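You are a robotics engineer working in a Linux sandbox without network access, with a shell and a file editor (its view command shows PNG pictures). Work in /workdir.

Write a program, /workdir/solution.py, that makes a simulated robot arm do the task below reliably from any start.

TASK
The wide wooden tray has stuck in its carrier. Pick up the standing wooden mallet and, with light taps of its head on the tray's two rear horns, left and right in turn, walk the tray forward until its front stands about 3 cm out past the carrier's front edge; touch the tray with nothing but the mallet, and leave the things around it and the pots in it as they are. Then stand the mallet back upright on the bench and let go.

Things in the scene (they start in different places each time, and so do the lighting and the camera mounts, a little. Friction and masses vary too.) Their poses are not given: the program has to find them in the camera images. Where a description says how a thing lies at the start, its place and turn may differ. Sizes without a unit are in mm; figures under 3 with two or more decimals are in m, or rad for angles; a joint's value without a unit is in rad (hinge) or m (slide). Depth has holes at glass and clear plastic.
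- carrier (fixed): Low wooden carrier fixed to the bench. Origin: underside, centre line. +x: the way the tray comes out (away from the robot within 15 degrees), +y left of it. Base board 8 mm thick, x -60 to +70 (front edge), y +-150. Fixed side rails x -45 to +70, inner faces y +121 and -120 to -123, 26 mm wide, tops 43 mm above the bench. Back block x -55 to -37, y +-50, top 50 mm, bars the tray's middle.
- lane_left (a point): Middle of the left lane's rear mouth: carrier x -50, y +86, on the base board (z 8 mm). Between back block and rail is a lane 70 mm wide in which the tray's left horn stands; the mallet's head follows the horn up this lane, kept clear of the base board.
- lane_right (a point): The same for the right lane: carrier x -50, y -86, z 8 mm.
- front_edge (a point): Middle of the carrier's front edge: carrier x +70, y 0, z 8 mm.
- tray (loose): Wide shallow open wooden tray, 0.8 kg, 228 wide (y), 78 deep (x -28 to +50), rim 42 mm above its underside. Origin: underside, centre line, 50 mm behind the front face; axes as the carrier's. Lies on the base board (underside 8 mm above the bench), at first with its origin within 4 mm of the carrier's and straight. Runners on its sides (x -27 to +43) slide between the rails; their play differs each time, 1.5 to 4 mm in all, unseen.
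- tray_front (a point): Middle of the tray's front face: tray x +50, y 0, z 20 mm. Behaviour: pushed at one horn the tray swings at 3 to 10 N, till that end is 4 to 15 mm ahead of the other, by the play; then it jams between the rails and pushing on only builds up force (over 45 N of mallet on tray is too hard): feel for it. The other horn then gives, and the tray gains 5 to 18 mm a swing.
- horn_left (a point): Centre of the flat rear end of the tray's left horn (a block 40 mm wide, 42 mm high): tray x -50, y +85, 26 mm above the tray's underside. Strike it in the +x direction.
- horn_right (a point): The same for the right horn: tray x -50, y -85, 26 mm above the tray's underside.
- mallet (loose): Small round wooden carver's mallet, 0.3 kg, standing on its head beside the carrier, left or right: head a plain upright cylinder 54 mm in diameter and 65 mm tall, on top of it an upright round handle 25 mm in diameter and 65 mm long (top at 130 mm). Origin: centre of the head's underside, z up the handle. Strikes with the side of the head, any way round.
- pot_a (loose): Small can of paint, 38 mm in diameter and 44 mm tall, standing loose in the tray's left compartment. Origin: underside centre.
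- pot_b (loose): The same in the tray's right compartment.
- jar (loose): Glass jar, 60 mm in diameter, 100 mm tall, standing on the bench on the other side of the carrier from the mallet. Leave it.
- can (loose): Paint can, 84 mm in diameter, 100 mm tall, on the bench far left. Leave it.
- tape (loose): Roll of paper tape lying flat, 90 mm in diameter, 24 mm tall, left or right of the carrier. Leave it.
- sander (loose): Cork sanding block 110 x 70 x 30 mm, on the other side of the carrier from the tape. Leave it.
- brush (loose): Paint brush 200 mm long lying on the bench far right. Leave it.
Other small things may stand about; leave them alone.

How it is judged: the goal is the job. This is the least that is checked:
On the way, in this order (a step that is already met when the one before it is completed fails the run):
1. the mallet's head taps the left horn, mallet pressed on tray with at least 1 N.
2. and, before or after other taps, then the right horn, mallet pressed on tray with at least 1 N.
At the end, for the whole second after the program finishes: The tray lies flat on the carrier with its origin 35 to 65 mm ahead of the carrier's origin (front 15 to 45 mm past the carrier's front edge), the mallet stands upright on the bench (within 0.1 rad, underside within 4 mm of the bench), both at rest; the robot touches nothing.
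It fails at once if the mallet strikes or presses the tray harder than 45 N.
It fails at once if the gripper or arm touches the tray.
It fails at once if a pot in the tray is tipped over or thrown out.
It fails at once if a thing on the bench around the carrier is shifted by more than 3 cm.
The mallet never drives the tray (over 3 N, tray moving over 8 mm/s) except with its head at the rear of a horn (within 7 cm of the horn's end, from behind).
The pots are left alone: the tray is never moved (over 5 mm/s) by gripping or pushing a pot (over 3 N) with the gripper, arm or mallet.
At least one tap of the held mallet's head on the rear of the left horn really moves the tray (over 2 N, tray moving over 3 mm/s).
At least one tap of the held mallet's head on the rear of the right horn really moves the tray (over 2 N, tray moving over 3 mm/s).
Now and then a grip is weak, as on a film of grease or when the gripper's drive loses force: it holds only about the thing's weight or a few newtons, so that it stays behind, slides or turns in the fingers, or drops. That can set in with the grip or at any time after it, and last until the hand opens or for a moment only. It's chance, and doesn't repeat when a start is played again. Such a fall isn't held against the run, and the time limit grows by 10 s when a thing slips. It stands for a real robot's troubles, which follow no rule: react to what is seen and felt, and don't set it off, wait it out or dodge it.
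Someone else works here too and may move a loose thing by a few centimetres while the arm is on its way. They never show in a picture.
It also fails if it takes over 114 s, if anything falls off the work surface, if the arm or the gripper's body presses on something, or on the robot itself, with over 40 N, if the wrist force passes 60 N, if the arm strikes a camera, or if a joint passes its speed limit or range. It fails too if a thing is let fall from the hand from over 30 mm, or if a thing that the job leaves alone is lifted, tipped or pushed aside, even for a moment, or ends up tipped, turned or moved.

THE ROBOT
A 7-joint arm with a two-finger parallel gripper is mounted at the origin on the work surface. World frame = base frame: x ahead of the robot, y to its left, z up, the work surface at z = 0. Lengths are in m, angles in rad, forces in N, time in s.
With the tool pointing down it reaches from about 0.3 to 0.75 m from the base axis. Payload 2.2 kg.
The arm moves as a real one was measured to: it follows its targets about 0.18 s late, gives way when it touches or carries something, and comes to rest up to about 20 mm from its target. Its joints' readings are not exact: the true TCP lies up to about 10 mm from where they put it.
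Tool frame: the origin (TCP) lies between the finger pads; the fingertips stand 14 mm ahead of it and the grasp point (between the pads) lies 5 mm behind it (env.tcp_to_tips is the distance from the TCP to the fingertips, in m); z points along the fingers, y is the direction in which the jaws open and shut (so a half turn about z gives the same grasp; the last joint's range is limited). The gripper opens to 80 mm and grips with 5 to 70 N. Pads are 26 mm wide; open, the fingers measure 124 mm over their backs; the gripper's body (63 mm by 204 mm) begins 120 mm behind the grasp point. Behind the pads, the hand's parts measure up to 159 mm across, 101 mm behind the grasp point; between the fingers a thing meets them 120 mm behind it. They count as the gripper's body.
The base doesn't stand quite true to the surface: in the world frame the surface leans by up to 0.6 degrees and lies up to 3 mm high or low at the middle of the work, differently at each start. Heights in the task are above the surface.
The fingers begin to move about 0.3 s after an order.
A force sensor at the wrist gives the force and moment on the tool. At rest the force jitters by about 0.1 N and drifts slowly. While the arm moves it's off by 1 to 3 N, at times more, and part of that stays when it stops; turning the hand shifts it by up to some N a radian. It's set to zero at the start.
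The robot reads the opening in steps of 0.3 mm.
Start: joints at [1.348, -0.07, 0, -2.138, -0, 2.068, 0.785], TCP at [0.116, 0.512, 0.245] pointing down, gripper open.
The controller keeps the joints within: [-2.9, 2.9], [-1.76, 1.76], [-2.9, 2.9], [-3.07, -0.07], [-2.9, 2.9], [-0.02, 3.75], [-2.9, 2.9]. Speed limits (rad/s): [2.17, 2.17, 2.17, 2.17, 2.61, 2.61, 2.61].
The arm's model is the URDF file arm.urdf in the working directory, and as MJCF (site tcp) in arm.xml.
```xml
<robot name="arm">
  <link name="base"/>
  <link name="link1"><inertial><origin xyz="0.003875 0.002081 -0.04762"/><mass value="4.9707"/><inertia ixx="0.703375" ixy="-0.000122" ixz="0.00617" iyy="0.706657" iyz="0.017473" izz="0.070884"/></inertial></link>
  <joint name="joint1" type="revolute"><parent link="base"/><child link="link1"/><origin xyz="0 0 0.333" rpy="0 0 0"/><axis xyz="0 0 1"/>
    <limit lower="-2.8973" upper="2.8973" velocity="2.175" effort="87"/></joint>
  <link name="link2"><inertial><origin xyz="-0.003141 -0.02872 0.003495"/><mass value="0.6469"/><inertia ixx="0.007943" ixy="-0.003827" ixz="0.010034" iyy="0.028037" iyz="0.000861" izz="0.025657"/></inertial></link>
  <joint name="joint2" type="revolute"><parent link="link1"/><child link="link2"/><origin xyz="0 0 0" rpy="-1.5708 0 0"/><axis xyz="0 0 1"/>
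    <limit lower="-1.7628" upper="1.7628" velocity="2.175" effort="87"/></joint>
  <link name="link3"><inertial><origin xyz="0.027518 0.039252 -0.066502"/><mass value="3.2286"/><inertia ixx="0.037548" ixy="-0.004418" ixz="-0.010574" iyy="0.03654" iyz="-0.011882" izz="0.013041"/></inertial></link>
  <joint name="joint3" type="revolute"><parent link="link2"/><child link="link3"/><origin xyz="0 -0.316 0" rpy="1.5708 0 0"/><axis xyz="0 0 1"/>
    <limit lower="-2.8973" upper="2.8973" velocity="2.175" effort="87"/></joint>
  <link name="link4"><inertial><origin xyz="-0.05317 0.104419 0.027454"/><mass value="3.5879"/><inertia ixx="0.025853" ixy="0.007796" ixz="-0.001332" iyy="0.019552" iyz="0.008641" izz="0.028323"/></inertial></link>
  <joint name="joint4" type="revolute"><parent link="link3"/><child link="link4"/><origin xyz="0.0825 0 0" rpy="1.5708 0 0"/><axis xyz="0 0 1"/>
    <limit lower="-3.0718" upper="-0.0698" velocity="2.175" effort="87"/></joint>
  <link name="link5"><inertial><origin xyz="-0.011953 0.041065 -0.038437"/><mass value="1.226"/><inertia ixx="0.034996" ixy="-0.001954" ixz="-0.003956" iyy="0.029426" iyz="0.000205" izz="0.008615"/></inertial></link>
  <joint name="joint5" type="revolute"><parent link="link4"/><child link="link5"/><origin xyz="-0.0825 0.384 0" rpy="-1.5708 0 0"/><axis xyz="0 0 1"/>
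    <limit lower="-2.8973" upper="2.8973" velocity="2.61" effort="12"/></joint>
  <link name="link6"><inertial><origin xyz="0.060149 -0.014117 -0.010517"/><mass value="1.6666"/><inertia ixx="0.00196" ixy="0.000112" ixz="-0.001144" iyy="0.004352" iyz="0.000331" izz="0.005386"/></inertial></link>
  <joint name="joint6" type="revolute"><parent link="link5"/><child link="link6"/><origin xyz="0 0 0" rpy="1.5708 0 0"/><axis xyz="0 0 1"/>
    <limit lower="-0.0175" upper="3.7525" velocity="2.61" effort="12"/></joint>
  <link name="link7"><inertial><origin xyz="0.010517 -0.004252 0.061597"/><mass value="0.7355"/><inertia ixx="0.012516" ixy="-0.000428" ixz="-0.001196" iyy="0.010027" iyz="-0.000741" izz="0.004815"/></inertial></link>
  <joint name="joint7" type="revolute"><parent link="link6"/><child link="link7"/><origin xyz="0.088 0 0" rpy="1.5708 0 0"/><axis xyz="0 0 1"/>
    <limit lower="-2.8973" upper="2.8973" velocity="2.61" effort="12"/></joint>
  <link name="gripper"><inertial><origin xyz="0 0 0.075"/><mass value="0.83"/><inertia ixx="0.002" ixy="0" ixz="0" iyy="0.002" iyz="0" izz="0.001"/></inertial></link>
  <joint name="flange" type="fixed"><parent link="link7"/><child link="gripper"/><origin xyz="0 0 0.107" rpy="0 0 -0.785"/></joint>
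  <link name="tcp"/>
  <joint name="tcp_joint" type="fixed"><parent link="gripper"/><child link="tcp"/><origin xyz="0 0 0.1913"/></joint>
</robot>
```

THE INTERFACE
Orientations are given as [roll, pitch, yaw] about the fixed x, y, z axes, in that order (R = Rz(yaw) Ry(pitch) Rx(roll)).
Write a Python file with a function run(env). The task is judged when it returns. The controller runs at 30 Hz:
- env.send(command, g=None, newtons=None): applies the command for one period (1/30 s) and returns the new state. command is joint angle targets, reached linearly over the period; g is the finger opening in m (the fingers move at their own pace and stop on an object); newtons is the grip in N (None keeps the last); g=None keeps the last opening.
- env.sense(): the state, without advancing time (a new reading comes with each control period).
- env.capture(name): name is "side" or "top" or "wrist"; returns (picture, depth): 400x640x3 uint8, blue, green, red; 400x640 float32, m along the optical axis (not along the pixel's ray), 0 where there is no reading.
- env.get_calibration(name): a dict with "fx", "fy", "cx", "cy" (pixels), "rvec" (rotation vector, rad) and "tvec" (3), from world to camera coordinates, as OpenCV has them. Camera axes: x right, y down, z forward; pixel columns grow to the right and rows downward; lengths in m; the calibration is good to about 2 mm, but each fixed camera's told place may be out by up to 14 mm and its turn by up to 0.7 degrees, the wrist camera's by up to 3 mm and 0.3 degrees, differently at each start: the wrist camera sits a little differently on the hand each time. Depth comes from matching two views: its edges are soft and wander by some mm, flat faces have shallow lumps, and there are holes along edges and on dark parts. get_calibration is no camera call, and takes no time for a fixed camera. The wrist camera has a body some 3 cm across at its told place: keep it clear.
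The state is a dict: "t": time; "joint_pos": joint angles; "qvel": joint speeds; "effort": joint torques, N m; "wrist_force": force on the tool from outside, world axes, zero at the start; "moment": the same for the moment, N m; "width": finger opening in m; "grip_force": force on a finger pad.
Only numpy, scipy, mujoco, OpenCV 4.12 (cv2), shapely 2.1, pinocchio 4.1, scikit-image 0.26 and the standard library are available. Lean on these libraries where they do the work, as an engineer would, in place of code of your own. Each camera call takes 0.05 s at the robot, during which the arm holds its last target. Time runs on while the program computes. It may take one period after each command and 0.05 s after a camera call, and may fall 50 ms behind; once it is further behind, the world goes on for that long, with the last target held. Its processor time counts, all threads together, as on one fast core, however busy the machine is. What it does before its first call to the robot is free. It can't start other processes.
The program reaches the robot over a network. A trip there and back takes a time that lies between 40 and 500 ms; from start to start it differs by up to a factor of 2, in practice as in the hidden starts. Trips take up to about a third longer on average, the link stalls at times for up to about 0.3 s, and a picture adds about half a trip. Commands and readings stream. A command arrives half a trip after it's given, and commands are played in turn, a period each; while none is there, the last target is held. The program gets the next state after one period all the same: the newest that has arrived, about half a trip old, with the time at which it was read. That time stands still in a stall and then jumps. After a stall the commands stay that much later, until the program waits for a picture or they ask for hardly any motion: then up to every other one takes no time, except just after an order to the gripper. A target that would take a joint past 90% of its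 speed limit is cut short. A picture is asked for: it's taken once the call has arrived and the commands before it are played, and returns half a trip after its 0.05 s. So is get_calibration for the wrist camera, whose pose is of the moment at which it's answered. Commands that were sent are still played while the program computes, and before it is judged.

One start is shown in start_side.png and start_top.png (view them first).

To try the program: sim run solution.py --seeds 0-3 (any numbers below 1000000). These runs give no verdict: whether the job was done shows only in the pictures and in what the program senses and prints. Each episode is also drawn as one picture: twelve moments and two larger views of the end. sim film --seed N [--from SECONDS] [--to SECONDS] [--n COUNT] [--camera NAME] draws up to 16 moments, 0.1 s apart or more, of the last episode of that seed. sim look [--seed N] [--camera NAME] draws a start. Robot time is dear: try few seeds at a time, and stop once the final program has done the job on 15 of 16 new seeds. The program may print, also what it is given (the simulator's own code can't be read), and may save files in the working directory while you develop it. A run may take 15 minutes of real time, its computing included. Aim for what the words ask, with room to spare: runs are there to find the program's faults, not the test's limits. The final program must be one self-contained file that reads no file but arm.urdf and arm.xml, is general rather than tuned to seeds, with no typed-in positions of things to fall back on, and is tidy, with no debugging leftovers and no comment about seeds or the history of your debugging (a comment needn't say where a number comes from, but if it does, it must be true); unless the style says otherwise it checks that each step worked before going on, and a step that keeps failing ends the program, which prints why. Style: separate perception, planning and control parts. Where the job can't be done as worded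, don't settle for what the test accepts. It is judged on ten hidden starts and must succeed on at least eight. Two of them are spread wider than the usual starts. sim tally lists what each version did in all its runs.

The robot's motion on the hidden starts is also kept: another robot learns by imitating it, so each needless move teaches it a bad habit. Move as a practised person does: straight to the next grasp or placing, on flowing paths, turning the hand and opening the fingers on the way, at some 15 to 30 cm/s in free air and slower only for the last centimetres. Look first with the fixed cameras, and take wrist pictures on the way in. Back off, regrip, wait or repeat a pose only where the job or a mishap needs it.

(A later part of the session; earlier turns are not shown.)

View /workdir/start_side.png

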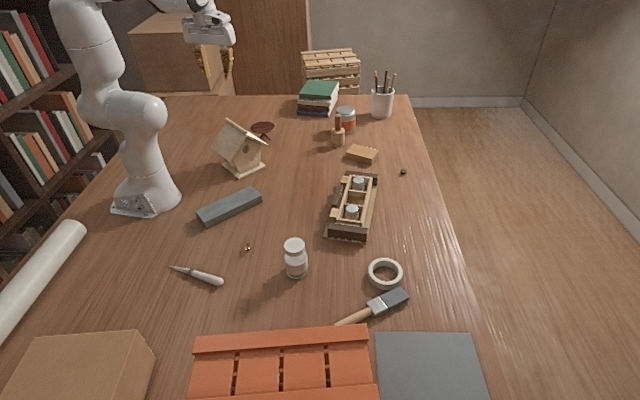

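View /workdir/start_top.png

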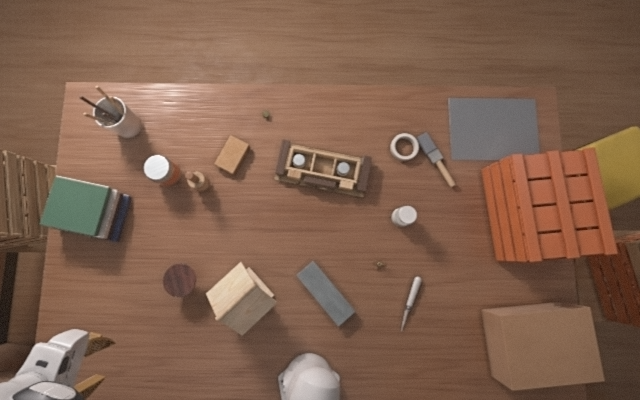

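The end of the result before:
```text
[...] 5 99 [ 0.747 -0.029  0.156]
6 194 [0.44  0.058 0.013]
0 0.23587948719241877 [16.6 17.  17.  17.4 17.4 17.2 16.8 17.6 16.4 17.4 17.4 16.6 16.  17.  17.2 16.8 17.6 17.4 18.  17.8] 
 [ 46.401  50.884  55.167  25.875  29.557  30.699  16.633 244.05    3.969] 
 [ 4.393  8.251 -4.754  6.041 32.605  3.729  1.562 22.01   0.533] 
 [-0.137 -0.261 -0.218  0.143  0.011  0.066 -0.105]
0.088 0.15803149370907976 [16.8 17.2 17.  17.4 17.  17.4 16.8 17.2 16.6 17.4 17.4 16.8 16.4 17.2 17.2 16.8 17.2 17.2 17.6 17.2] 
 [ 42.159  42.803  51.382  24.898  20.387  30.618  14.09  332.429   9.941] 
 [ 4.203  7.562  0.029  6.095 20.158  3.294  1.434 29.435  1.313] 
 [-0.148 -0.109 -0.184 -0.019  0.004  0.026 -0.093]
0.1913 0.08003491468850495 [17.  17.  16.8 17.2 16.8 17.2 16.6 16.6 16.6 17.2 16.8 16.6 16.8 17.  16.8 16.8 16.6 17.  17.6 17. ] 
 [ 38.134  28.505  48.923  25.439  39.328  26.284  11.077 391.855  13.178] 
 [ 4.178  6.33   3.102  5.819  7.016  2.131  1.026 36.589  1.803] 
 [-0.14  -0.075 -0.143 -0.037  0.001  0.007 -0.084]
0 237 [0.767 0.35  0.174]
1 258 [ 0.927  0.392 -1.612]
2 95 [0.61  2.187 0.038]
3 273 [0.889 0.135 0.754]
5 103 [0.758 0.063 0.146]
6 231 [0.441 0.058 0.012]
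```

```bash
cd /workdir; cat > dev/a5.py <<'E'
from e1 import *
import glob
np.set_printoptions(precision=2,suppress=True,linewidth=170)
for xy in([.42,.1],[.5,-.2],[.58,0]):
    q=np.array([0,0,0,-2.2,0,2.2,.785])
    for _ in range(4):q=ik(np.r_[xy,.1],0,q)
    p,R,J=fk(q);K=np.diag([40,30,50,25,35,25,10.])+J.T@np.diag([400]*3+[15]*3)@J
    Jc=J.copy();Jc[:3]+=np.cross(J[3:].T,[0,0,-.055]).T
    C=Jc@np.linalg.inv(K)@Jc.T;print(q,'\n',C[:,:3].T*1000)
for f in sorted(glob.glob('data/e1_*')):
  log,pics,c,ml=pickle.load(open(f,'rb'))
  for i in range(264,430,4):s=log[i][1];print(i,s['wrist_force'],s['moment'],end=' | ' if i%8==0 else '\n')
  im,d,cal,s,n=pics[3];P=cloud(d,cal);w=plane(P);P[:,2]-=P[:,:2]@w[:2]+w[2]
  for nm,cc,r in(('nut',(.39,-.21),.04),('stone',(.33,-.03),.03)):
    k=np.hypot(*(P[:,:2]-cc).T)<r
    if k.any():print(nm,np.sort(P[k,2])[-20::5]*1000)
o=pickle.load(open(sorted(glob.glob('data/start_*.pkl'))[0],'rb'));a,b,w,H=coarse(*o['top'][1:]);print((H[:100:4,130:290:5]*1000).astype(int))
E
python dev/a5.py
```

```text
[ 0.21 -0.11  0.03 -2.61  0.    2.5   1.02] 
 [[ 2.    0.02  0.59  0.63 -3.49 -0.23]
 [ 0.02  1.93  0.13  1.06 -0.59  0.98]
 [ 0.59  0.13  1.49  0.37 -1.83  0.  ]]
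[-0.34  0.17 -0.04 -2.25  0.01  2.42  0.4 ] 
 [[ 2.03  0.05  0.47 -0.88 -3.37  0.34]
 [ 0.05  2.16 -0.18  1.66  0.82  0.83]
 [ 0.47 -0.18  1.75 -0.54 -1.67 -0.  ]]
[-0.    0.27 -0.   -2.09 -0.    2.37  0.79] 
 [[ 2.   -0.    0.47 -0.   -3.78  0.  ]
 [-0.    2.24 -0.    1.47 -0.    0.85]
 [ 0.47 -0.    1.83 -0.   -1.69 -0.  ]]
264 [-1.76 -0.08  0.1 ] [ 0.05 -0.    0.  ] | 268 [-1.56 -0.17  0.19] [ 0.05 -0.   -0.01]
272 [-1.75 -0.06  0.08] [ 0.05 -0.01 -0.01] | 276 [-1.78 -0.22  0.2 ] [ 0.06 -0.01 -0.  ]
280 [-1.67 -0.27 -0.04] [ 0.05  0.   -0.  ] | 284 [-1.83 -0.12  0.08] [ 0.05  0.01 -0.01]
288 [-2.01 -0.1   0.43] [ 0.05  0.01 -0.01] | 292 [-2.16 -0.33 -0.31] [ 0.05  0.04 -0.01]
296 [-2.83  0.21  1.26] [0.04 0.04 0.  ] | 300 [-2.47  0.02  0.91] [ 0.04  0.04 -0.  ]
304 [-2.7  -0.34  0.33] [ 0.04  0.05 -0.02] | 308 [-1.56  0.07  0.85] [ 0.04  0.04 -0.01]
312 [-2.61  0.29  0.41] [ 0.05  0.03 -0.  ] | 316 [-2.13  0.49  0.37] [ 0.04  0.05 -0.  ]
320 [-1.59  0.7  -0.03] [ 0.04  0.05 -0.  ] | 324 [-2.24 -0.64  0.24] [0.04 0.04 0.01]
328 [-2.23 -0.19  0.03] [ 0.05  0.05 -0.01] | 332 [-2.54 -0.17 -0.34] [0.04 0.06 0.  ]
336 [-2.04  0.2  -0.51] [ 0.04  0.06 -0.  ] | 340 [-2.12  0.2  -0.08] [0.03 0.07 0.  ]
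344 [-2.07  0.01 -0.4 ] [ 0.04  0.07 -0.  ] | 348 [-2.19  0.36 -0.3 ] [0.04 0.07 0.  ]
352 [-2.3  -0.01 -0.18] [ 0.04  0.07 -0.  ] | 356 [-1.46  0.82 -0.15] [ 0.08 -0.04  0.  ]
360 [-0.94  0.55  0.58] [ 0.07 -0.1  -0.  ] | 364 [-1.55 -0.73 -0.68] [ 0.04  0.06 -0.  ]
368 [-2.85  0.15  0.  ] [ 0.02  0.11 -0.01] | 372 [-2.57  0.16  0.16] [0.04 0.04 0.  ]
376 [-2.16 -0.34 -0.  ] [ 0.05  0.   -0.  ] | 380 [-2.38  0.   -0.3 ] [ 0.04  0.01 -0.  ]
384 [-1.88 -0.19  0.23] [ 0.06  0.   -0.  ] | 388 [-2.65  0.14 -0.53] [0.14 0.01 0.  ]
392 [-3.18  1.61 -0.65] [ 0.26  0.03 -0.  ] | 396 [-2.31  0.75 -0.48] [ 0.23 -0.    0.01]
400 [-2.01 -0.91  0.23] [0.06 0.03 0.  ] | 404 [-3.22 -2.19 -1.01] [-0.1   0.03 -0.01]
408 [-2.36 -0.91 -0.72] [-0.17  0.02 -0.01] | 412 [-1.83 -1.28  0.13] [-0.13  0.03 -0.01]
416 [-2.65 -0.24 -0.21] [ 0.02  0.01 -0.  ] | 420 [-1.81  0.15  0.11] [ 0.07  0.04 -0.  ]
424 [-2.18 -0.2  -0.  ] [ 0.05  0.03 -0.  ] | 428 [-2.27 -0.08  0.22] [ 0.05  0.02 -0.01]
nut [24.7  30.9  36.77 41.91]
stone [38.07 40.11 41.28 43.5 ]
264 [ 2.58 -3.56 -0.07] [-0.03 -0.1  -0.03] | 268 [ 2.79 -3.53 -0.09] [-0.02 -0.1  -0.04]
272 [ 2.6  -3.39 -0.02] [-0.03 -0.1  -0.03] | 276 [ 2.62 -3.68 -0.37] [-0.03 -0.1  -0.04]
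280 [ 2.54 -3.3  -0.12] [-0.03 -0.1  -0.03] | 284 [ 2.54 -3.5   0.02] [-0.02 -0.1  -0.03]
288 [ 2.18 -3.26 -0.24] [-0.03 -0.09 -0.03] | 292 [ 2.25 -3.39  0.04] [-0.03 -0.08 -0.03]
296 [ 1.86 -3.37  0.12] [-0.02 -0.07 -0.03] | 300 [ 1.99 -3.53 -0.29] [-0.04 -0.06 -0.03]
304 [ 2.27 -3.25 -0.3 ] [-0.04 -0.06 -0.04] | 308 [ 2.03 -3.56  0.06] [-0.03 -0.04 -0.02]
312 [ 1.76 -3.61 -0.4 ] [-0.04 -0.06 -0.03] | 316 [ 1.81 -3.16 -0.12] [-0.03 -0.05 -0.03]
320 [ 2.18 -3.36  0.23] [-0.04 -0.05 -0.04] | 324 [ 2.89 -3.1  -0.33] [-0.05 -0.05 -0.03]
328 [ 2.24 -4.21  0.01] [-0.05 -0.05 -0.03] | 332 [ 2.46 -3.97  0.32] [-0.06 -0.05 -0.04]
336 [ 3.   -3.9  -0.11] [-0.06 -0.07 -0.04] | 340 [ 2.87 -3.31 -0.2 ] [-0.04 -0.06 -0.03]
344 [ 2.27 -3.51 -0.06] [-0.03 -0.04 -0.04] | 348 [ 2.1 -3.4 -0.1] [-0.05 -0.04 -0.04]
352 [ 2.58 -3.26 -0.08] [-0.05 -0.04 -0.03] | 356 [ 2.11 -3.26 -0.06] [-0.04 -0.05 -0.03]
360 [ 2.04 -3.54 -0.07] [-0.04 -0.04 -0.03] | 364 [ 3.09 -4.04  0.27] [-0.08 -0.2  -0.03]
368 [ 2.83 -2.44 -0.56] [-0.07 -0.15 -0.03] | 372 [ 2.23 -3.53  0.14] [ 0.03 -0.01 -0.02]
376 [ 2.15 -3.08  0.34] [ 0.02 -0.01 -0.04] | 380 [ 2.25 -3.18  0.73] [-0.03 -0.06 -0.03]
384 [ 2.51 -3.37 -0.11] [-0.02 -0.11 -0.04] | 388 [ 2.69 -3.87 -0.1 ] [-0.04 -0.1  -0.04]
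392 [ 2.31 -3.71 -0.19] [-0.03 -0.1  -0.03] | 396 [ 2.06 -1.47  0.09] [ 0.12 -0.13 -0.02]
400 [ 2.05 -1.9  -0.06] [ 0.21 -0.14 -0.03] | 404 [ 3.24 -0.69 -0.37] [ 0.11 -0.17 -0.03]
408 [ 1.86 -3.83 -0.39] [-0.08 -0.16 -0.03] | 412 [ 1.72 -5.82 -1.3 ] [-0.22 -0.12 -0.03]
416 [ 2.47 -4.97  1.04] [-0.27 -0.07 -0.04] | 420 [ 1.7  -4.58  0.22] [-0.18 -0.08 -0.03]
424 [ 2.12 -3.31  0.25] [-0.04 -0.11 -0.03] | 428 [ 2.36 -3.15 -0.03] [-0.03 -0.11 -0.03]
nut [ 9.69 10.   10.42 15.9 ]
stone [32.6  32.76 33.18 41.81]
[[ 15   8   0   4  -1   1   3  -1  -2   3   1  -1   0   3  96 109  81  48  48  17   0  -2   0   6   2  -3   1 538 523 544 552 469]
 [ 34  27   6   1  -4   0   2  -2   2   1  -2   5   6 102 109 124 123  91  48  36   9   2   4   0   0  -5   0   1 462 468 464 459]
 [ 34  35  18   4   0  -4   0  -1  -3  -1   2  11  69 106 124 139 148 135 105  92  23   3  -2  -4   1   0  -1   0 456 461 459 448]
 [ 36  32  34  14   0   1   2   1   0   0   3  83 102 119 133 149 155 162 125  90  20  -1   0   3   0   0  -5   1  -1 416 412   0]
 [ 30  29  36  31   4   2   0   0   1  -3  67 103 117 131 139 156 176 155 138 100  34   9   0   0   0  -1  -2   0   0   1  -1  -2]
 [ 29  28  32  30  28   6   4   0   0   4   0 116 123 140 148 176 157 145 129 109  76  33   2  -3  25  40  14  11   2   0   0   0]
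 [  4  33  31  34  29  11   1   4  -1   0  -1 126 140 152 169 158 145 131 120 110  93  27   1  59  64  62  58  33   9  -3  -4   0]
 [  0  22  32  26  29  32   3   3   1   3   2   4 150 173 162 148 133 121 113  92  18   3  -4  59  63  63  64  48  23   5   0   0]
 [  0   0  28  28  30  30  28   0   1   4   3   7 158 168 148 137 119 106 106  17  16   2   0  63  59  66  64  50  24   1   0   1]
 [  1   1  -1  29  31  27  31  12   0  -1   2   3   6   3 139 125 109  81  43   2   6   3   0  59  64  63  65  57  16   4  -1   6]
 [  0   0   0  23  27  31  27   6  -1   0   4   0   1  -3 125 114  92  50   2   2   3   0   0  61  60  62  65  41   6   0   0   2]
 [  0   0   1   2  29  30   0  -2  -3  -2  -3  -1   0   6  -1 100  70   0   0   0   1   0   0   2  51  55  33  17   2  -2   0   0]
 [ -2   0  -3   0   6   8   2   0   0   1   0  -2   0   0   3  -1   7  -3   1   0   0   2   2   2   4   5  -1   0   0   5   0   2]
 [  0   5   0   0  -5   0   4  -1  -1   0  -5  -3   1  -2   0   1   0   1   1   0   0  -1   3   1   0   7   3   3   0   0   5  -1]
 [  0   3   8   0   2   2   1  -2  -2  -5  -6  -1   0   0   0  -1   4   2  -2   0  -3  -1   3   8   0   1  10   5  -3   2   3  -4]
 [ -3  -4   4   0   0   1  -2  -4  -4   0  -4  -1  -4   0   3   3   3   5  -1   0   0  -1   1   4   5   1   0   7  -1   2   2   3]
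 [ -2  -3  -1   2  -4   1  -3  -1  -1  -5   0   0  -1   2   2   4   7   3   2   0   0   0  -4   2  -5   0  -1   2   0   2   6   4]
 [ -1  -3  -1   0   0   0   3   2   2  -1  -1   2  -1   0  -1   2   0   2   0  -1   4   3   1   0   0  -2   2   2   0   3   5   5]
 [  2  -1  -4   0   0   2   3   2   0  -3  -1  -1   2   3  -1  -2  -2  -5  -2  -3   2   1   8   0   3   0  -1   2   0   3   5   1]
 [  0   0  -2   0   3   2   3  -2   2  -4  -4   0   0   0   2   4  -4  -5  -1   3   1   3   7   2   0  -1  -2   1   1   4   3   1]
 [  1   2   1  -1   0  -2   0   2  -3   0   1   3   2   1   1   5   0  -2  -1   0   2   1   7   3   5   2   0   4   2   0   3   0]
 [ -2   0  -2   0   0   0   2   0  -2   0   2   4   1   3   0   4   0   2   1   2   1   7   6   0   4   4   2   2   2   6   0  -1]
 [ -1   2  -4  -2  -4  -1   1   3   0  11  12   7   7   5   3   2  41   6   0   1   6  -1  -4   0   4   2   4   0   4   2   0  -2]
 [  0  -2  -2   0  -6   2   7  32  13  45  21  41  32  -2  -2  67  91  51   3  -1   3   0   1   2   4   8   5  -1   1   2   1  -1]
 [ -3   0   0  38  44  52  47  37  18  44  45  38  43   0   3  67 129  81  21   5   3   1   1   0   1   4   1   0   1   0   0   2]]
```

```bash
cd /workdir; cat > solution.py <<'E'
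"""Walk a stuck tray out of its carrier with alternate mallet taps on its horns.

Perception  finds the bench, carrier, tray and mallet in depth pictures.
Planning    lays out the paths of the hand and of the mallet's head.
Control     follows them on the compliant arm and feels for the tray's jam.
Job         strings the steps together and checks each of them.

Poses are 4x4 matrices. Planning is done in the carrier's frame, whose z = 0 is the bench.
"""
from collections import deque
from dataclasses import dataclass
from itertools import product

import cv2
import mujoco
import numpy as np
from scipy import ndimage
from scipy.optimize import least_squares
from scipy.spatial.transform import Rotation

RATE = 30.0

# Mallet
HEAD_RADIUS, HEAD_HEIGHT = 0.027, 0.065
HANDLE_RADIUS, MALLET_HEIGHT = 0.0125, 0.130
MALLET_WEIGHT = 2.9

# Carrier and tray as boxes (x0, x1, y0, y1, top), heights above the bench
BOARD = (-0.060, 0.070, -0.150, 0.150, 0.008)
BACK_BLOCK = (-0.055, -0.037, -0.050, 0.050, 0.050)
CARRIER_BOXES = np.array([BOARD, BACK_BLOCK,
                          (-0.045, 0.070, 0.121, 0.147, 0.043),
                          (-0.045, 0.070, -0.1475, -0.1215, 0.043)])
TRAY_BOXES = np.array([(-0.028, 0.050, -0.114, 0.114, 0.014),
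                       (-0.028, -0.020, -0.114, 0.114, 0.050),
                       (0.042, 0.050, -0.114, 0.114, 0.050),
                       (-0.028, 0.050, 0.106, 0.114, 0.050),
                       (-0.028, 0.050, -0.114, -0.106, 0.050),
                       (-0.028, 0.050, 0.032, 0.038, 0.047),
                       (-0.028, 0.050, -0.038, -0.032, 0.047),
                       (-0.027, 0.043, 0.114, 0.1195, 0.038),
                       (-0.027, 0.043, -0.1195, -0.114, 0.038),
                       (-0.050, -0.028, 0.065, 0.105, 0.050),
                       (-0.050, -0.028, -0.105, -0.065, 0.050)])
HORN_X, HORN_Y, LANE_Y = -0.050, 0.085, 0.086
LEFT, RIGHT = 1, -1


class Failure(Exception):
    """A step did not work and cannot be put right."""


def pose(position=(0, 0, 0), rotvec=(0, 0, 0)):
    T = np.eye(4)
    T[:3, :3] = Rotation.from_rotvec(rotvec).as_matrix()
    T[:3, 3] = position
    return T


def flat_pose(x, y, yaw):
    return pose((x, y, 0), (0, 0, yaw))


def apply(T, points):
    return points @ T[:3, :3].T + T[:3, 3]


def tilt_onto(a, b):
    """Rotation vector of the shortest turn that takes direction a to direction b."""
    return Rotation.align_vectors([b], [a])[0].as_rotvec()


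def lean(T):
    return np.arccos(np.clip(T[2, 2], -1, 1))


inv = np.linalg.inv
UP = np.array([0.0, 0.0, 1.0])


# ---------------------------------------------------------------- perception

def camera_pose(calibration):
    return inv(pose(np.ravel(calibration["tvec"]), np.ravel(calibration["rvec"])))


def camera_points(depth, calibration, max_step=np.inf):
    """Points in the camera's frame, without those smeared across a step in depth."""
    kernel = np.ones((3, 3), np.uint8)
    step = cv2.dilate(depth, kernel) - cv2.erode(np.where(depth > 0, depth, 9), kernel)
    v, u = np.nonzero((depth > 0) & (step < max_step))
    z = depth[v, u]
    return np.c_[(u - calibration["cx"]) / calibration["fx"] * z,
                 (v - calibration["cy"]) / calibration["fy"] * z, z]


def thinned(points, count):
    return points[::max(1, len(points) // count)]


def fit_bench(points):
    """The small motion that lays the plane z = 0 onto the bench seen in the points."""
    near = thinned(points[np.abs(points[:, 2]) < 0.035], 5000)
    if len(near) < 300:
        raise Failure("the bench is not in view")
    A = np.c_[near[:, :2], np.ones(len(near))]
    w = np.array([0, 0, np.median(near[:, 2])])
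    for band in (0.012, 0.007, 0.004, 0.003):
        on = np.abs(A @ w - near[:, 2]) < band
        w = np.linalg.lstsq(A[on], near[on, 2], rcond=None)[0]
    return pose((0, 0, w[2]), tilt_onto(UP, (-w[0], -w[1], 1)))


class HeightMap:
    """Heights above the bench on a grid of square cells; NaN where nothing was seen."""
    CELL = 0.004

    def __init__(self, points, corner, shape):
        self.corner = np.asarray(corner, float)
        self.z = np.full(shape, np.nan, np.float32)
        cells = np.rint((points[:, :2] - self.corner) / self.CELL).astype(int)
        inside = np.all((cells >= 0) & (cells < shape), axis=1)
        np.fmax.at(self.z, tuple(cells[inside].T), points[inside, 2].astype(np.float32))

    def filled(self):
        nearest = ndimage.distance_transform_edt(np.isnan(self.z), return_distances=False,
                                                 return_indices=True)
        return self.z[tuple(nearest)]

    def place_of(self, index):
        return self.corner + np.asarray(index) * self.CELL

    def points(self):
        cells = np.indices(self.z.shape).reshape(2, -1).T
        return np.c_[self.place_of(cells), self.filled().ravel()]


def box_distance(points, boxes):
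    """Signed distance from each point to the nearest of the boxes, which stand on the bench."""
    x, y, z = points.T[:, :, None].astype(np.float32)
    x0, x1, y0, y1, top = boxes.T.astype(np.float32)
    dx, dy, dz = np.maximum(x0 - x, x - x1), np.maximum(y0 - y, y - y1), z - top
    outside = np.sqrt(np.maximum(dx, 0) ** 2 + np.maximum(dy, 0) ** 2 + np.maximum(dz, 0) ** 2)
    return (outside + np.minimum(np.maximum(np.maximum(dx, dy), dz), 0)).min(axis=1).astype(float)


def mallet_distance(points):
    """Signed distance from points in the mallet's frame to its surface."""
    r = np.hypot(points[..., 0], points[..., 1])

    def cylinder(radius, top):
        dr, dz = r - radius, np.abs(points[..., 2] - top / 2) - top / 2
        return np.hypot(np.maximum(dr, 0), np.maximum(dz, 0)) + np.minimum(np.maximum(dr, dz), 0)

    return np.minimum(cylinder(HEAD_RADIUS, HEAD_HEIGHT), cylinder(HANDLE_RADIUS, MALLET_HEIGHT))


def robust_fit(residual, start):
    """Minimise distances (m) over parameters (m or rad), paying little heed to stray points."""
    def jacobian(p):
        base = residual(p)
        return np.stack([(residual(p + d) - base) / 2e-4 for d in np.eye(len(p)) * 2e-4], axis=1)

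    p = np.asarray(start, float)
    for scale in (0.005, 0.0015):
        p = least_squares(residual, p, jacobian, loss="cauchy", f_scale=scale, x_scale="jac",
                          ftol=1e-3, max_nfev=10).x
    return p


def search_carrier(heights):
    """Pose of the carrier, with the tray pushed in, by matching its relief to a height map."""
    half = np.array([26, 44])
    grid = (np.indices(2 * half + 1).reshape(2, -1).T - half) * heights.CELL
    x0, x1, y0, y1, top = np.r_[CARRIER_BOXES, TRAY_BOXES].T
    relief = np.clip(heights.filled(), 0, 0.08)
    best = (-1, None)
    for yaw in np.radians(np.arange(-27, 27.1, 1.5)):
        x, y = (grid @ flat_pose(0, 0, yaw)[:2, :2]).T[:, :, None]
        model = (top * ((x > x0) & (x < x1) & (y > y0) & (y < y1))).max(axis=1)
        model = ndimage.gaussian_filter(model.reshape(2 * half + 1), 1).astype(np.float32)
        _, score, _, at = cv2.minMaxLoc(cv2.matchTemplate(relief, model, cv2.TM_CCOEFF_NORMED))
        if score > best[0]:
            best = (score, flat_pose(*heights.place_of(half + at[::-1]), yaw))
    if best[0] < 0.6:
        raise Failure("the carrier was not found")
    return best[1]


def search_standing_mallet(heights, carrier):
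    """Place of the standing mallet: a thin top at the handle's height, with the head round it."""
    points = heights.points()
    relief = heights.filled()
    half = 12
    r = np.hypot(*(np.indices((2 * half + 1,) * 2) - half)) * heights.CELL
    model = np.select([r < HANDLE_RADIUS, r < HEAD_RADIUS], [MALLET_HEIGHT, HEAD_HEIGHT], 0)
    model = ndimage.gaussian_filter(model, 0.7).astype(np.float32)
    misfit = cv2.matchTemplate(np.clip(relief, 0, 0.2), model, cv2.TM_SQDIFF)
    peak = ndimage.maximum_filter(relief, 7)[half:-half, half:-half]
    behind = apply(inv(carrier), points)[:, 0].reshape(relief.shape)[half:-half, half:-half]
    misfit[(peak < 0.105) | (peak > 0.15) | (np.abs(behind) > 0.35)] = np.inf
    if misfit.min() > 0.4:
        raise Failure("the standing mallet was not found")
    return np.r_[heights.place_of(np.add(np.unravel_index(misfit.argmin(), misfit.shape), half)), 0]


def match_shift(heights, points, centre):
    """The shift (x, y) that lays a height map onto points seen by another camera."""
    half, reach = 60, 10
    known = heights.points()
    corner = np.asarray(centre[:2]) - half * heights.CELL
    wide = HeightMap(known, corner - reach * heights.CELL, (2 * (half + reach) + 1,) * 2)
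    seen = HeightMap(points, corner, (2 * half + 1,) * 2).z
    misfit = cv2.matchTemplate(np.clip(wide.filled(), 0, 0.05), np.clip(np.nan_to_num(seen), 0, 0.05),
                               cv2.TM_SQDIFF, mask=np.isfinite(seen).astype(np.float32))
    return (reach - np.array(np.unravel_index(misfit.argmin(), misfit.shape))) * heights.CELL


def fit_carrier_and_tray(points, tray_x):
    """From points in the assumed carrier frame: that frame's correction, and the tray's pose in it."""
    x, y, z = points.T
    near = thinned(points[(x > -0.08) & (x < 0.135) & (np.abs(y) < 0.17) & (z < 0.054)], 2500)

    def residual(p):
        local = apply(inv(flat_pose(*p[:3])), near)
        return np.minimum.reduce([local[:, 2], box_distance(local, CARRIER_BOXES),
                                  box_distance(apply(inv(flat_pose(*p[3:])), local), TRAY_BOXES)])

    def cost(p):
        return np.minimum(np.abs(residual(p)), 0.005).mean()

    if len(near) < 1000:
        raise Failure("the carrier is not in view")
    p = np.array([0, 0, 0, tray_x, 0, 0.0])
    for axis, reach in ((1, 0.016), (0, 0.016), (3, 0.024)):
        p = min((p + np.eye(6)[axis] * d for d in np.arange(-reach, reach + 1e-4, 0.004)), key=cost)
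    p = robust_fit(residual, p)
    if np.mean(np.abs(residual(p)[near[:, 2] > 0.035]) < 0.003) < 0.7:
        raise Failure("the carrier and tray do not look as they should")
    return flat_pose(*p[:3]), flat_pose(*p[3:])


def fit_mallet(points, guess):
    """Pose of the mallet close to a guess, or None if the points there are not a mallet's."""
    found = guess
    for reach in (0.02, 0.008):
        local = apply(inv(found), points)
        near = thinned(local[(mallet_distance(local) < reach) & (points[:, 2] > 0.012)], 900)
        if len(near) < 150:
            return None
        middle = pose((0, 0, HEAD_HEIGHT))

        def change(p):
            return middle @ pose(p[:3], (p[3], p[4], 0)) @ inv(middle)

        found = found @ change(robust_fit(lambda p: mallet_distance(apply(inv(change(p)), near)), np.zeros(5)))
    local = apply(inv(found), points)
    distance = mallet_distance(local)
    on = np.abs(distance) < 0.0025
    on_head = on & (np.hypot(local[:, 0], local[:, 1]) > HANDLE_RADIUS + 0.004)
    return found if on_head.sum() > 150 and on.sum() > 0.7 * np.sum(distance < 0.005) else None


def find_standing_mallet(points, near):
    """Pose of a mallet that stands within some centimetres of a place, by its handle's top."""
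    top = points[(np.abs(points[:, 2] - MALLET_HEIGHT - 0.002) < 0.012)
                 & (np.linalg.norm(points[:, :2] - near[:2], axis=1) < 0.09)]
    if len(top) < 30:
        return None
    return fit_mallet(points, pose(np.median(top, axis=0) - MALLET_HEIGHT * UP))


class Eyes:
    """The cameras."""

    def __init__(self, env, arm):
        self.env, self.arm = env, arm
        self.wrist = env.get_calibration("wrist")
        self.mount = inv(arm.measured()) @ camera_pose(self.wrist)

    def survey(self):
        """Height map of the work area in the robot's frame, from the top camera."""
        calibration = self.env.get_calibration("top")
        points = apply(camera_pose(calibration), camera_points(self.env.capture("top")[1], calibration))
        points = points[(points[:, 0] > 0.15) & (points[:, 0] < 0.85) & (np.abs(points[:, 1]) < 0.65)]
        points[:, 2] = apply(inv(fit_bench(points)), points)[:, 2]
        return HeightMap(points[points[:, 2] < 0.22], (0.15, -0.65), (175, 325))

    def look(self):
        """Points seen by the wrist camera, fingers left out, in the robot's frame. The arm must be still."""
        depth = self.env.capture("wrist")[1]
        self.arm.refresh()
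        points = apply(self.mount, camera_points(depth, self.wrist, max_step=0.010))
        x, y, z = points.T
        finger = (z < self.env.tcp_to_tips + 0.004) & (np.abs(y) > self.arm.state["width"] / 2 - 0.004)
        finger &= (np.abs(x) < 0.04) & (np.abs(y) < 0.09)
        return apply(self.arm.measured(), points[~finger & (z > -0.08)])


# ------------------------------------------------------------------ planning

JAW_YAW = 0.0                # turn of the hand on the handle, from the carrier's x axis
GRIP_HEIGHT = 0.085          # TCP above the mallet's underside: the fingertips just clear the head
HOVER_HEIGHT = 0.185
LANE_HEIGHT = 0.021          # underside of the head above the bench
CARRY_HEIGHT = 0.026
TRAVEL_SPEED, CARRY_SPEED, LANE_SPEED, TOUCH_SPEED = 0.30, 0.24, 0.14, 0.05
ACCELERATION = 0.7
HAND_ON_MALLET = pose((0, 0, GRIP_HEIGHT), (0, 0, JAW_YAW)) @ pose(rotvec=(np.pi, 0, 0))


def arc_length(path):
    return np.r_[0, np.cumsum(np.linalg.norm(np.diff(path, axis=0), axis=1))]


def resampled(path, spacing=0.002):
    path = np.asarray(path, float)
    s = arc_length(path)
    at = np.linspace(0, s[-1], max(3, int(s[-1] / spacing) + 1))
    return np.stack([np.interp(at, s, column) for column in path.T], axis=1)


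def bezier(*controls):
    t = np.linspace(0, 1, 60)[:, None]
    points = [np.asarray(c, float) for c in controls]
    while len(points) > 1:
        points = [(1 - t) * a + t * b for a, b in zip(points, points[1:])]
    return resampled(points[0])


def timed(path, speed, end_speed=0.0):
    """One point a period along a path, eased in and out and slowed in bends. speed may vary by point."""
    s = arc_length(path)
    if s[-1] < 1e-4:
        return path[-1:]
    s += np.arange(len(s)) * 1e-9
    tangent = np.gradient(path, s, axis=0)
    bend = ndimage.gaussian_filter1d(np.linalg.norm(np.gradient(tangent, s, axis=0), axis=1), 2)
    limit = np.minimum(speed, np.sqrt(ACCELERATION / (bend + 1e-6))) ** 2
    limit[0], limit[-1] = 0, end_speed ** 2
    v = np.sqrt((limit + 2 * ACCELERATION * np.abs(s[:, None] - s)).min(axis=1))
    t = np.r_[0, np.cumsum(2 * np.diff(s) / (v[1:] + v[:-1]))]
    at = np.linspace(0, t[-1], max(2, round(t[-1] * RATE)) + 1)[1:]
    i = np.clip(np.searchsorted(t, at) - 1, 0, len(t) - 2)
    dt = at - t[i]
    along = s[i] + v[i] * dt + 0.5 * (v[i + 1] - v[i]) / (t[i + 1] - t[i]) * dt ** 2
    return np.stack([np.interp(along, s, column) for column in path.T], axis=1)


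class Clutter:
    """Whatever stands on the bench besides the carrier and the mallet, in the carrier's frame."""

    def __init__(self, heights, carrier, mallet):
        points = heights.points()
        points[:, 2] = ndimage.median_filter(heights.filled(), 3).ravel()
        points = points[(points[:, 2] > 0.014) & (np.linalg.norm(points[:, :2] - mallet[:2], axis=1) > 0.05)]
        points = apply(inv(carrier), points)
        points = points[box_distance(points * (1, 1, 0), np.array([BOARD])) > 0.018]
        self.map = HeightMap(points, (-0.5, -0.8), (200, 400))
        self.grown = {}

    def top_near(self, xy, radius):
        """Height of the tallest thing within a radius of each place."""
        if radius not in self.grown:
            size = 2 * round(radius / self.map.CELL) + 1
            disc = cv2.getStructuringElement(cv2.MORPH_ELLIPSE, (size, size))
            self.grown[radius] = cv2.dilate(np.nan_to_num(self.map.z), disc)
        cells = (xy[:, :2] - self.map.corner) / self.map.CELL
        return ndimage.map_coordinates(self.grown[radius], cells.T, order=0, mode="nearest")


def lifted_over(path, floor):
    """The path raised smoothly wherever it would pass below floor; its ends stay."""
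    s = arc_length(path[:, :2])
    need = np.maximum(floor - path[:, 2], 0)
    rise = (need * np.exp(-((s[:, None] - s) / (0.03 + need)) ** 2)).max(axis=1)
    rise *= np.sqrt(np.clip(np.minimum(s, s[-1] - s) / 0.02, 0, 1))
    return resampled(path + rise[:, None] * UP)


def head_floor(path, clutter):
    """Least height of the head's underside along a path, to clear the clutter."""
    top = clutter.top_near(path, HEAD_RADIUS + 0.008)
    return np.where(top > 0, top + 0.014, 0)


def reach_path(start, end, base, clutter):
    """Path of the TCP to a place over the mallet, bowed round the robot's base."""
    a, b = start[:2] - base[:2], end[:2] - base[:2]
    middle = (a + b) / np.linalg.norm(a + b) * (np.linalg.norm(a) + np.linalg.norm(b)) / 2
    path = bezier(start, np.r_[base[:2] + middle, start[2]], end)
    return lifted_over(path, clutter.top_near(path, 0.07) + 0.045)


def carry_path(start, end, clutter):
    """Low path of the head between two places, round the rear of the carrier and round or over clutter."""
    best = (np.inf, None)
    for back_a, back_b in product(np.arange(-0.04, 0.201, 0.02), repeat=2):
        path = bezier(start, start + (end - start) / 4 - (back_a, 0, 0),
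                      end - (end - start) / 4 - (back_b, 0, 0), end)
        gap = box_distance(path * (1, 1, 0), np.array([BOARD])) - HEAD_RADIUS
        floor = np.maximum(head_floor(path, clutter), 0.075 * (gap < min(0.02, gap[0], gap[-1]) - 0.002))
        cost = arc_length(path)[-1] + 6 * max(0, (floor - path[:, 2]).max())
        if cost < best[0]:
            best = (cost, (path, floor))
    return lifted_over(*best[1])


def lane_turn(side, horn_x):
    """Quarter turn of the head from a lane's mouth round the corner of the back block."""
    mouth = min(BACK_BLOCK[0], horn_x - HEAD_RADIUS - 0.004)
    apex = min(BACK_BLOCK[0] - HEAD_RADIUS - 0.012, mouth - 0.016)
    a = np.linspace(0, np.pi / 2, 20)
    return np.c_[mouth + (apex - mouth) * np.sin(a),
                 side * (BACK_BLOCK[3] + (LANE_Y - BACK_BLOCK[3]) * np.cos(a)), np.full(20, LANE_HEIGHT)]


def lane_point(side, x):
    return np.array([x, side * LANE_Y, LANE_HEIGHT])


def tap_path(start, side, horn_x, clutter):
    """Path of the head from its place, in or behind either lane, up to a horn."""
    end = lane_point(side, horn_x - HEAD_RADIUS)
    if start[1] * side > BACK_BLOCK[3]:
        return bezier(start, lane_point(side, start[0]), end)
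    way_in = lane_turn(side, horn_x)[::-1]
    way_out = lane_turn(-side, start[0] + HEAD_RADIUS)
    path = resampled(np.vstack([start, way_out, way_in, end]))
    return lifted_over(path, head_floor(path, clutter))


def lane_speeds(path):
    """Speed limits along a path of the head: brisk behind the carrier, slower between block and rail."""
    return np.interp(path[:, 0], (-0.09, -0.07), (CARRY_SPEED, LANE_SPEED))


# ------------------------------------------------------------------- control

class Arm:
    """Pose and force control through joint targets.

    The arm acts as a spring and damper on its joints and on its TCP, with dry friction in the
    joints. Each target is led by the deflection that these would otherwise cause.
    """
    JOINT_STIFFNESS = np.diag([40, 30, 50, 25, 35, 25, 10.0])
    JOINT_DAMPING = np.diag([4, 6, 5, 5, 3, 2, 1.0])
    TCP_STIFFNESS = np.diag([400, 400, 400, 15, 15, 15.0])
    TCP_DAMPING = np.diag([37, 37, 37, 2, 2, 2.0])
    FRICTION = np.array([0.78, 0.95, 0.75, 0.87, 0.75, 0.75, 0.44])
    BIAS = np.array([0.27, -1.6, 0.12, 0.83, 0.0, 0.15, 0.1])
    SMOOTHING = np.array([1, 2, 3, 3, 2, 1]) / 12

    def __init__(self, env):
        self.env = env
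        self.model = mujoco.MjModel.from_xml_path("arm.xml")
        self.model.opt.gravity[:] = 0
        self.data = mujoco.MjData(self.model)
        self.state = env.sense()
        self.q = np.array(self.state["joint_pos"], float)
        self.target = self.measured()
        self.recent = deque([np.r_[self.q, np.zeros(7)]] * len(self.SMOOTHING), len(self.SMOOTHING))
        self.last_q, self.last_speed = self.q, np.zeros(7)
        self.forces = deque([np.zeros(3)] * 4, 4)
        self.load = 0.0
        self.fingers = {}

    def kinematics(self, q):
        self.data.qpos[:] = q
        mujoco.mj_kinematics(self.model, self.data)
        mujoco.mj_comPos(self.model, self.data)
        T, J = np.eye(4), np.zeros((6, 7))
        T[:3, :3], T[:3, 3] = self.data.site("tcp").xmat.reshape(3, 3), self.data.site("tcp").xpos
        mujoco.mj_jacSite(self.model, self.data, J[:3], J[3:], self.model.site("tcp").id)
        return T, J

    def measured(self):
        return self.kinematics(self.state["joint_pos"])[0]

    def force(self):
        return np.mean(self.forces, axis=0)

    def refresh(self):
        self.state = self.env.sense()
        self.forces.extend([self.state["wrist_force"]] * 2)

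    def grip(self, width, newtons):
        self.fingers = {"g": width, "newtons": newtons}

    def solve(self, target):
        """Joint angles for a pose, close to the last ones, with the elbow kept upright."""
        q = self.q.copy()
        for _ in range(3):
            T, J = self.kinematics(q)
            error = np.r_[target[:3, 3] - T[:3, 3], Rotation.from_matrix(target[:3, :3] @ T[:3, :3].T).as_rotvec()]
            A = np.vstack([J, 0.05 * np.eye(7)[2]])
            q += np.linalg.solve(A.T @ A + 1e-6 * np.eye(7), A.T @ np.r_[error, -0.05 * q[2]])
        if np.any(np.abs(q - self.model.jnt_range.mean(axis=1)) > np.ptp(self.model.jnt_range, axis=1) / 2 - 0.05):
            raise Failure("the path leaves the arm's reach")
        return q, J

    def step(self, target, push=np.zeros(3), lever=np.zeros(3)):
        """One period towards a TCP pose, pushing with a force at a lever from the TCP."""
        self.target = target
        self.q, J = self.solve(target)
        self.recent.append(np.r_[self.q, self.BIAS + J.T @ np.r_[push + self.load * UP, np.cross(lever, push)]])
        q, torque = np.split(self.SMOOTHING @ np.array(self.recent), 2)
        speed = (q - self.last_q) * RATE
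        self.data.qvel[:], self.data.qacc[:] = speed, (speed - self.last_speed) * RATE
        self.last_q, self.last_speed = q, speed
        mujoco.mj_inverse(self.model, self.data)
        torque += self.data.qfrc_inverse + self.FRICTION * np.tanh(speed / 0.02)
        torque += (self.JOINT_DAMPING + J.T @ self.TCP_DAMPING @ J) @ speed
        lead = np.linalg.solve(self.JOINT_STIFFNESS + J.T @ self.TCP_STIFFNESS @ J, torque)
        self.state = self.env.send(q + lead, **self.fingers)
        self.fingers = {}
        self.forces.append(self.state["wrist_force"])

    def hold(self, seconds):
        for _ in range(round(seconds * RATE)):
            self.step(self.target)

    def settle(self):
        self.hold((len(self.SMOOTHING) + 2) / RATE)


def poses_along(points, start, end):
    """Poses at the points, turning evenly from the start pose's orientation to the end pose's."""
    turn = Rotation.from_matrix(end[:3, :3] @ start[:3, :3].T).as_rotvec()
    share = np.linspace(0, 1, len(points) + 1)[1:, None]
    poses = np.tile(np.eye(4), (len(points), 1, 1))
    poses[:, :3, :3] = Rotation.from_rotvec(turn * share ** 2 * (3 - 2 * share)).as_matrix() @ start[:3, :3]
    poses[:, :3, 3] = points
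    return poses


# ----------------------------------------------------------------------- job

GOAL_X = 0.050
OPENING, GRIP_FORCE = 0.070, 70
COMPLIANCE = 0.002
JAM_FORCE, PUSH_LIMIT = 14.0, 18.0


class Job:
    def __init__(self, env):
        self.arm = Arm(env)
        self.eyes = Eyes(env, self.arm)
        heights = self.eyes.survey()
        self.carrier = search_carrier(heights)
        mallet = search_standing_mallet(heights, self.carrier)
        self.clutter = Clutter(heights, self.carrier, mallet)
        self.relief = HeightMap(apply(inv(self.carrier), heights.points()), (-0.5, -0.8), (200, 400))
        self.home = apply(inv(self.carrier), mallet)
        self.held = np.eye(4)
        self.tray = np.eye(4)

    def planned(self):
        return inv(self.carrier) @ self.arm.target @ self.held

    def actual(self):
        return inv(self.carrier) @ self.arm.measured() @ self.held

    def move(self, path, end, speed, end_speed=0.0):
        for T in poses_along(timed(path, speed, end_speed), self.planned(), end):
            self.arm.step(self.carrier @ T @ inv(self.held))

    def look(self):
        self.arm.settle()
        points = apply(inv(self.carrier), self.eyes.look())
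        return self.shift_frame(fit_bench(points), points)

    def shift_frame(self, change, points):
        self.carrier = self.carrier @ change
        return apply(inv(change), points)

    def see_held(self, points):
        found = fit_mallet(points, self.actual())
        d = inv(self.actual()) @ found
        print("mallet in hand", (d[:3, 3] * 1000).round(1), np.degrees(Rotation.from_matrix(d[:3, :3]).as_rotvec()).round(1), "z", found[2, 3].round(4), self.arm.state["width"])
        return found

    def see_tray(self, points):
        points = points[mallet_distance(apply(inv(self.actual()), points)) > 0.01]
        change, self.tray = fit_carrier_and_tray(points, self.tray[0, 3])
        self.shift_frame(change, points)
        print("carrier", (change[:2, 3] * 1000).round(1), round(np.degrees(change[1, 0]), 2), "tray", (self.tray[:2, 3] * 1000).round(1), "horns", round(self.horn(1) * 1000, 1), round(self.horn(-1) * 1000, 1))

    def horn(self, side):
        return apply(self.tray, np.array([HORN_X, side * HORN_Y, 0]))[0]

    def run(self):
        arm = self.arm
        hover = pose(self.home + (HOVER_HEIGHT - GRIP_HEIGHT) * UP) @ HAND_ON_MALLET
        arm.grip(OPENING, GRIP_FORCE)
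        self.move(reach_path(self.planned()[:3, 3], hover[:3, 3], inv(self.carrier)[:3, 3], self.clutter), hover, TRAVEL_SPEED)
        points = self.look()
        shift = match_shift(self.relief, points, self.home)
        points = self.shift_frame(flat_pose(*shift, 0), points)
        mallet = find_standing_mallet(points, self.home)
        print("shift", shift, "mallet", (mallet[:3, 3] - self.home).round(4), lean(mallet))
        self.home = mallet[:3, 3] * (1, 1, 0)
        grasp = pose(self.home) @ HAND_ON_MALLET
        here = self.planned()[:3, 3]
        self.move(bezier(here, grasp[:3, 3] + 0.08 * UP, grasp[:3, 3] + 0.06 * UP, grasp[:3, 3]), grasp, 0.15)
        arm.grip(0, GRIP_FORCE)
        arm.hold(1.0)
        print("grasp err", ((self.actual() - grasp)[:3, 3] * 1000).round(1), arm.state["width"], arm.state["grip_force"], arm.force())
        self.held = inv(HAND_ON_MALLET)
        arm.load = MALLET_WEIGHT
        up = self.home + CARRY_HEIGHT * UP
        self.move(bezier(self.home, up), np.eye(4), 0.1)
        self.see_held(self.look())
        print(arm.force())
        self.move(carry_path(up, lane_point(LEFT, -0.11), self.clutter), np.eye(4), CARRY_SPEED)
        points = self.look()
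        self.see_held(points)
        self.see_tray(points)
        side = LEFT
        for _ in range(12):
            self.tap(side)
            points = self.look()
            self.see_held(points)
            self.see_tray(points)
            if self.tray[0, 3] > 0.042:
                break
            side = -side
        out = lane_point(side, -0.1)
        self.move(bezier(self.planned()[:3, 3], out), np.eye(4), LANE_SPEED)
        self.move(carry_path(out, up, self.clutter), np.eye(4), CARRY_SPEED)
        self.move(bezier(up, self.home), np.eye(4), 0.05)
        arm.load = 0
        arm.grip(OPENING, GRIP_FORCE)
        arm.hold(0.8)
        self.move(bezier(self.home, self.home + 0.1 * UP), np.eye(4), 0.2)
        arm.settle()

    def tap(self, side):
        arm = self.arm
        path = tap_path(self.planned()[:3, 3], side, self.horn(side), self.clutter)
        self.move(path, np.eye(4), lane_speeds(path), TOUCH_SPEED)
        forward = self.carrier[:3, 0]
        rest = arm.force() @ forward
        aim = x = path[-1, 0]
        for i in range(150):
            felt = rest - arm.force() @ forward
            reached = apply(self.actual(), np.array([0, 0, 0.03]))[0]
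            x = max(x, min(reached, aim))
            aim = min(aim + TOUCH_SPEED / RATE, x + PUSH_LIMIT * COMPLIANCE)
            arm.step(self.carrier @ pose(lane_point(side, x)) @ inv(self.held), forward * (aim - x) / COMPLIANCE, -0.055 * UP)
            if i % 3 == 0:
                a = self.actual()
                print("   %.2f aim %.1f horn %.1f y %.1f z %.1f pitch %.1f F %.1f" % (arm.state["t"], aim * 1e3 + 27, reached * 1e3 + 27, a[1, 3] * 1e3, a[2, 3] * 1e3, np.degrees(a[0, 2]), felt), arm.force().round(1), arm.state["width"])
            if felt > JAM_FORCE:
                break
        for k in np.linspace(1, 0, 10):
            arm.step(self.carrier @ pose(lane_point(side, x - 0.008 * (1 - k))) @ inv(self.held), k * forward * (aim - x) / COMPLIANCE, -0.055 * UP)


def run(env):
    try:
        Job(env).run()
    except Failure as reason:
        print("Stopped:", reason)
E
cat > dev/t1.py <<'E'
import sys;sys.path.insert(0,'.')
from solution import *
import pickle,glob,time
np.set_printoptions(precision=4,suppress=True,linewidth=170)
class Env:
    tcp_to_tips=.014
    def __init__(s,o):s.o=o
    def sense(s):return s.o['s']
    def get_calibration(s,n):return s.o[n][2]
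    def capture(s,n):return s.o[n][:2]
for f in sorted(glob.glob('data/start_*.pkl')):
    t=time.time();j=Job(Env(pickle.load(open(f,'rb'))));t1=time.time()
    p=carry_path(j.home+CARRY_HEIGHT*UP,lane_point(1,-.11),j.clutter)
    print(j.carrier[:2,3],j.home,t1-t,time.time()-t1,p[:,2].max(),p[:,0].min(),tap_path(lane_point(1,-.07),-1,-.05,j.clutter)[:,2].max())
for f in sorted(glob.glob('data/e1_*')):
    log,pics,c,ml=pickle.load(open(f,'rb'))
    for im,d,cal,s,n in pics:
        t=time.time();C=flat_pose(*c[1:]);P=apply(inv(C)@camera_pose(cal),camera_points(d,cal,.01));B=fit_bench(P);P=apply(inv(B),P);t1=time.time()
        try:
            a,b=fit_carrier_and_tray(P,0);print((C@B@a)[:3,3]*1e3,np.degrees(a[1,0]).round(2),b[:2,3]*1e3,np.degrees(b[1,0]).round(2),round(t1-t,3),round(time.time()-t1,3))
        except Failure as e:print(e)
        t=time.time();mm=find_standing_mallet(P,apply(inv(C),np.r_[ml[1:3],0]))
        if mm is not None:print('   mallet',(C@B@mm)[:3,3]*1e3,mm[2,3],np.degrees(lean(mm)),time.time()-t)
E
OMP_NUM_THREADS=1 python dev/t1.py
```

```text
[0.586 0.03 ] [-0.006   0.2221  0.    ] 0.11129617691040039 0.024890422821044922 0.026 -0.11293340547077811 0.021
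[ 0.502 -0.134] [-0.0367 -0.2123  0.    ] 0.1039726734161377 0.024756193161010742 0.026 -0.14303188363954317 0.021
[ 0.57 -0.13] [-0.208  -0.1506  0.    ] 0.11156296730041504 0.025169849395751953 0.026 -0.20801369823104193 0.021
[0.522 0.05 ] [-0.0312  0.2401  0.    ] 0.09959959983825684 0.024313688278198242 0.026 -0.1174704950780417 0.021
[ 0.562 -0.054] [-0.2277  0.475   0.    ] 0.0992896556854248 0.025799036026000977 0.026 -0.2277410881896847 0.021
[0.554 0.102] [-0.0536  0.2229  0.    ] 0.09922337532043457 0.025288105010986328 0.026 -0.1144542138943664 0.021
[597.7235  11.2957   6.0833] 0.78 [-1.5701  5.8328] 0.2 0.014 0.079
   mallet [543.7017 226.1335   5.5296] 0.00021206400279553315 0.40656101734168765 0.04897642135620117
[597.3767   8.7359   5.2086] 0.7 [-1.3878 -0.2547] 0.03 0.011 0.095
   mallet [544.3848 223.4307   3.6262] 0.00013712510117215205 0.301805233726922 0.04900956153869629
[597.1781  11.1175   5.4183] 0.67 [-1.1388  5.6445] 0.26 0.011 0.087
   mallet [544.5594 226.3845   4.5096] 6.909477333859264e-05 0.24100645541341076 0.050052642822265625
[596.4509   9.3756   4.2175] 0.95 [-1.1747 -0.0071] -0.18 0.012 0.08
[596.2815   3.3782   4.0685] 0.73 [-1.9094 -0.8723] -0.17 0.013 0.103
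[513.4889  49.6828   7.2409] 0.16 [ 1.7874 -1.06  ] -0.16 0.012 0.078
   mallet [547.6914 287.5452   9.915 ] 0.00031420854709378576 0.1909834982427387 0.05135011672973633
[513.5551  47.3148   8.0808] 0.09 [ 1.8903 -0.1448] -0.35 0.012 0.066
   mallet [548.581  286.1247   9.5498] 0.0001507578090351972 0.3835857595417433 0.04814457893371582
[513.0779  49.6619   7.7637] 0.0 [ 2.4199 -0.2662] 0.25 0.013 0.07
   mallet [547.7679 289.1586  10.2956] 0.0003079440652258488 0.09675060599368554 0.05002188682556152
[512.7432  47.9484   7.7456] 0.15 [ 2.3659 -0.0411] 0.27 0.012 0.08
[511.9444  43.1043   6.8064] 0.46 [ 2.8204 -0.342 ] -0.3 0.012 0.068
```

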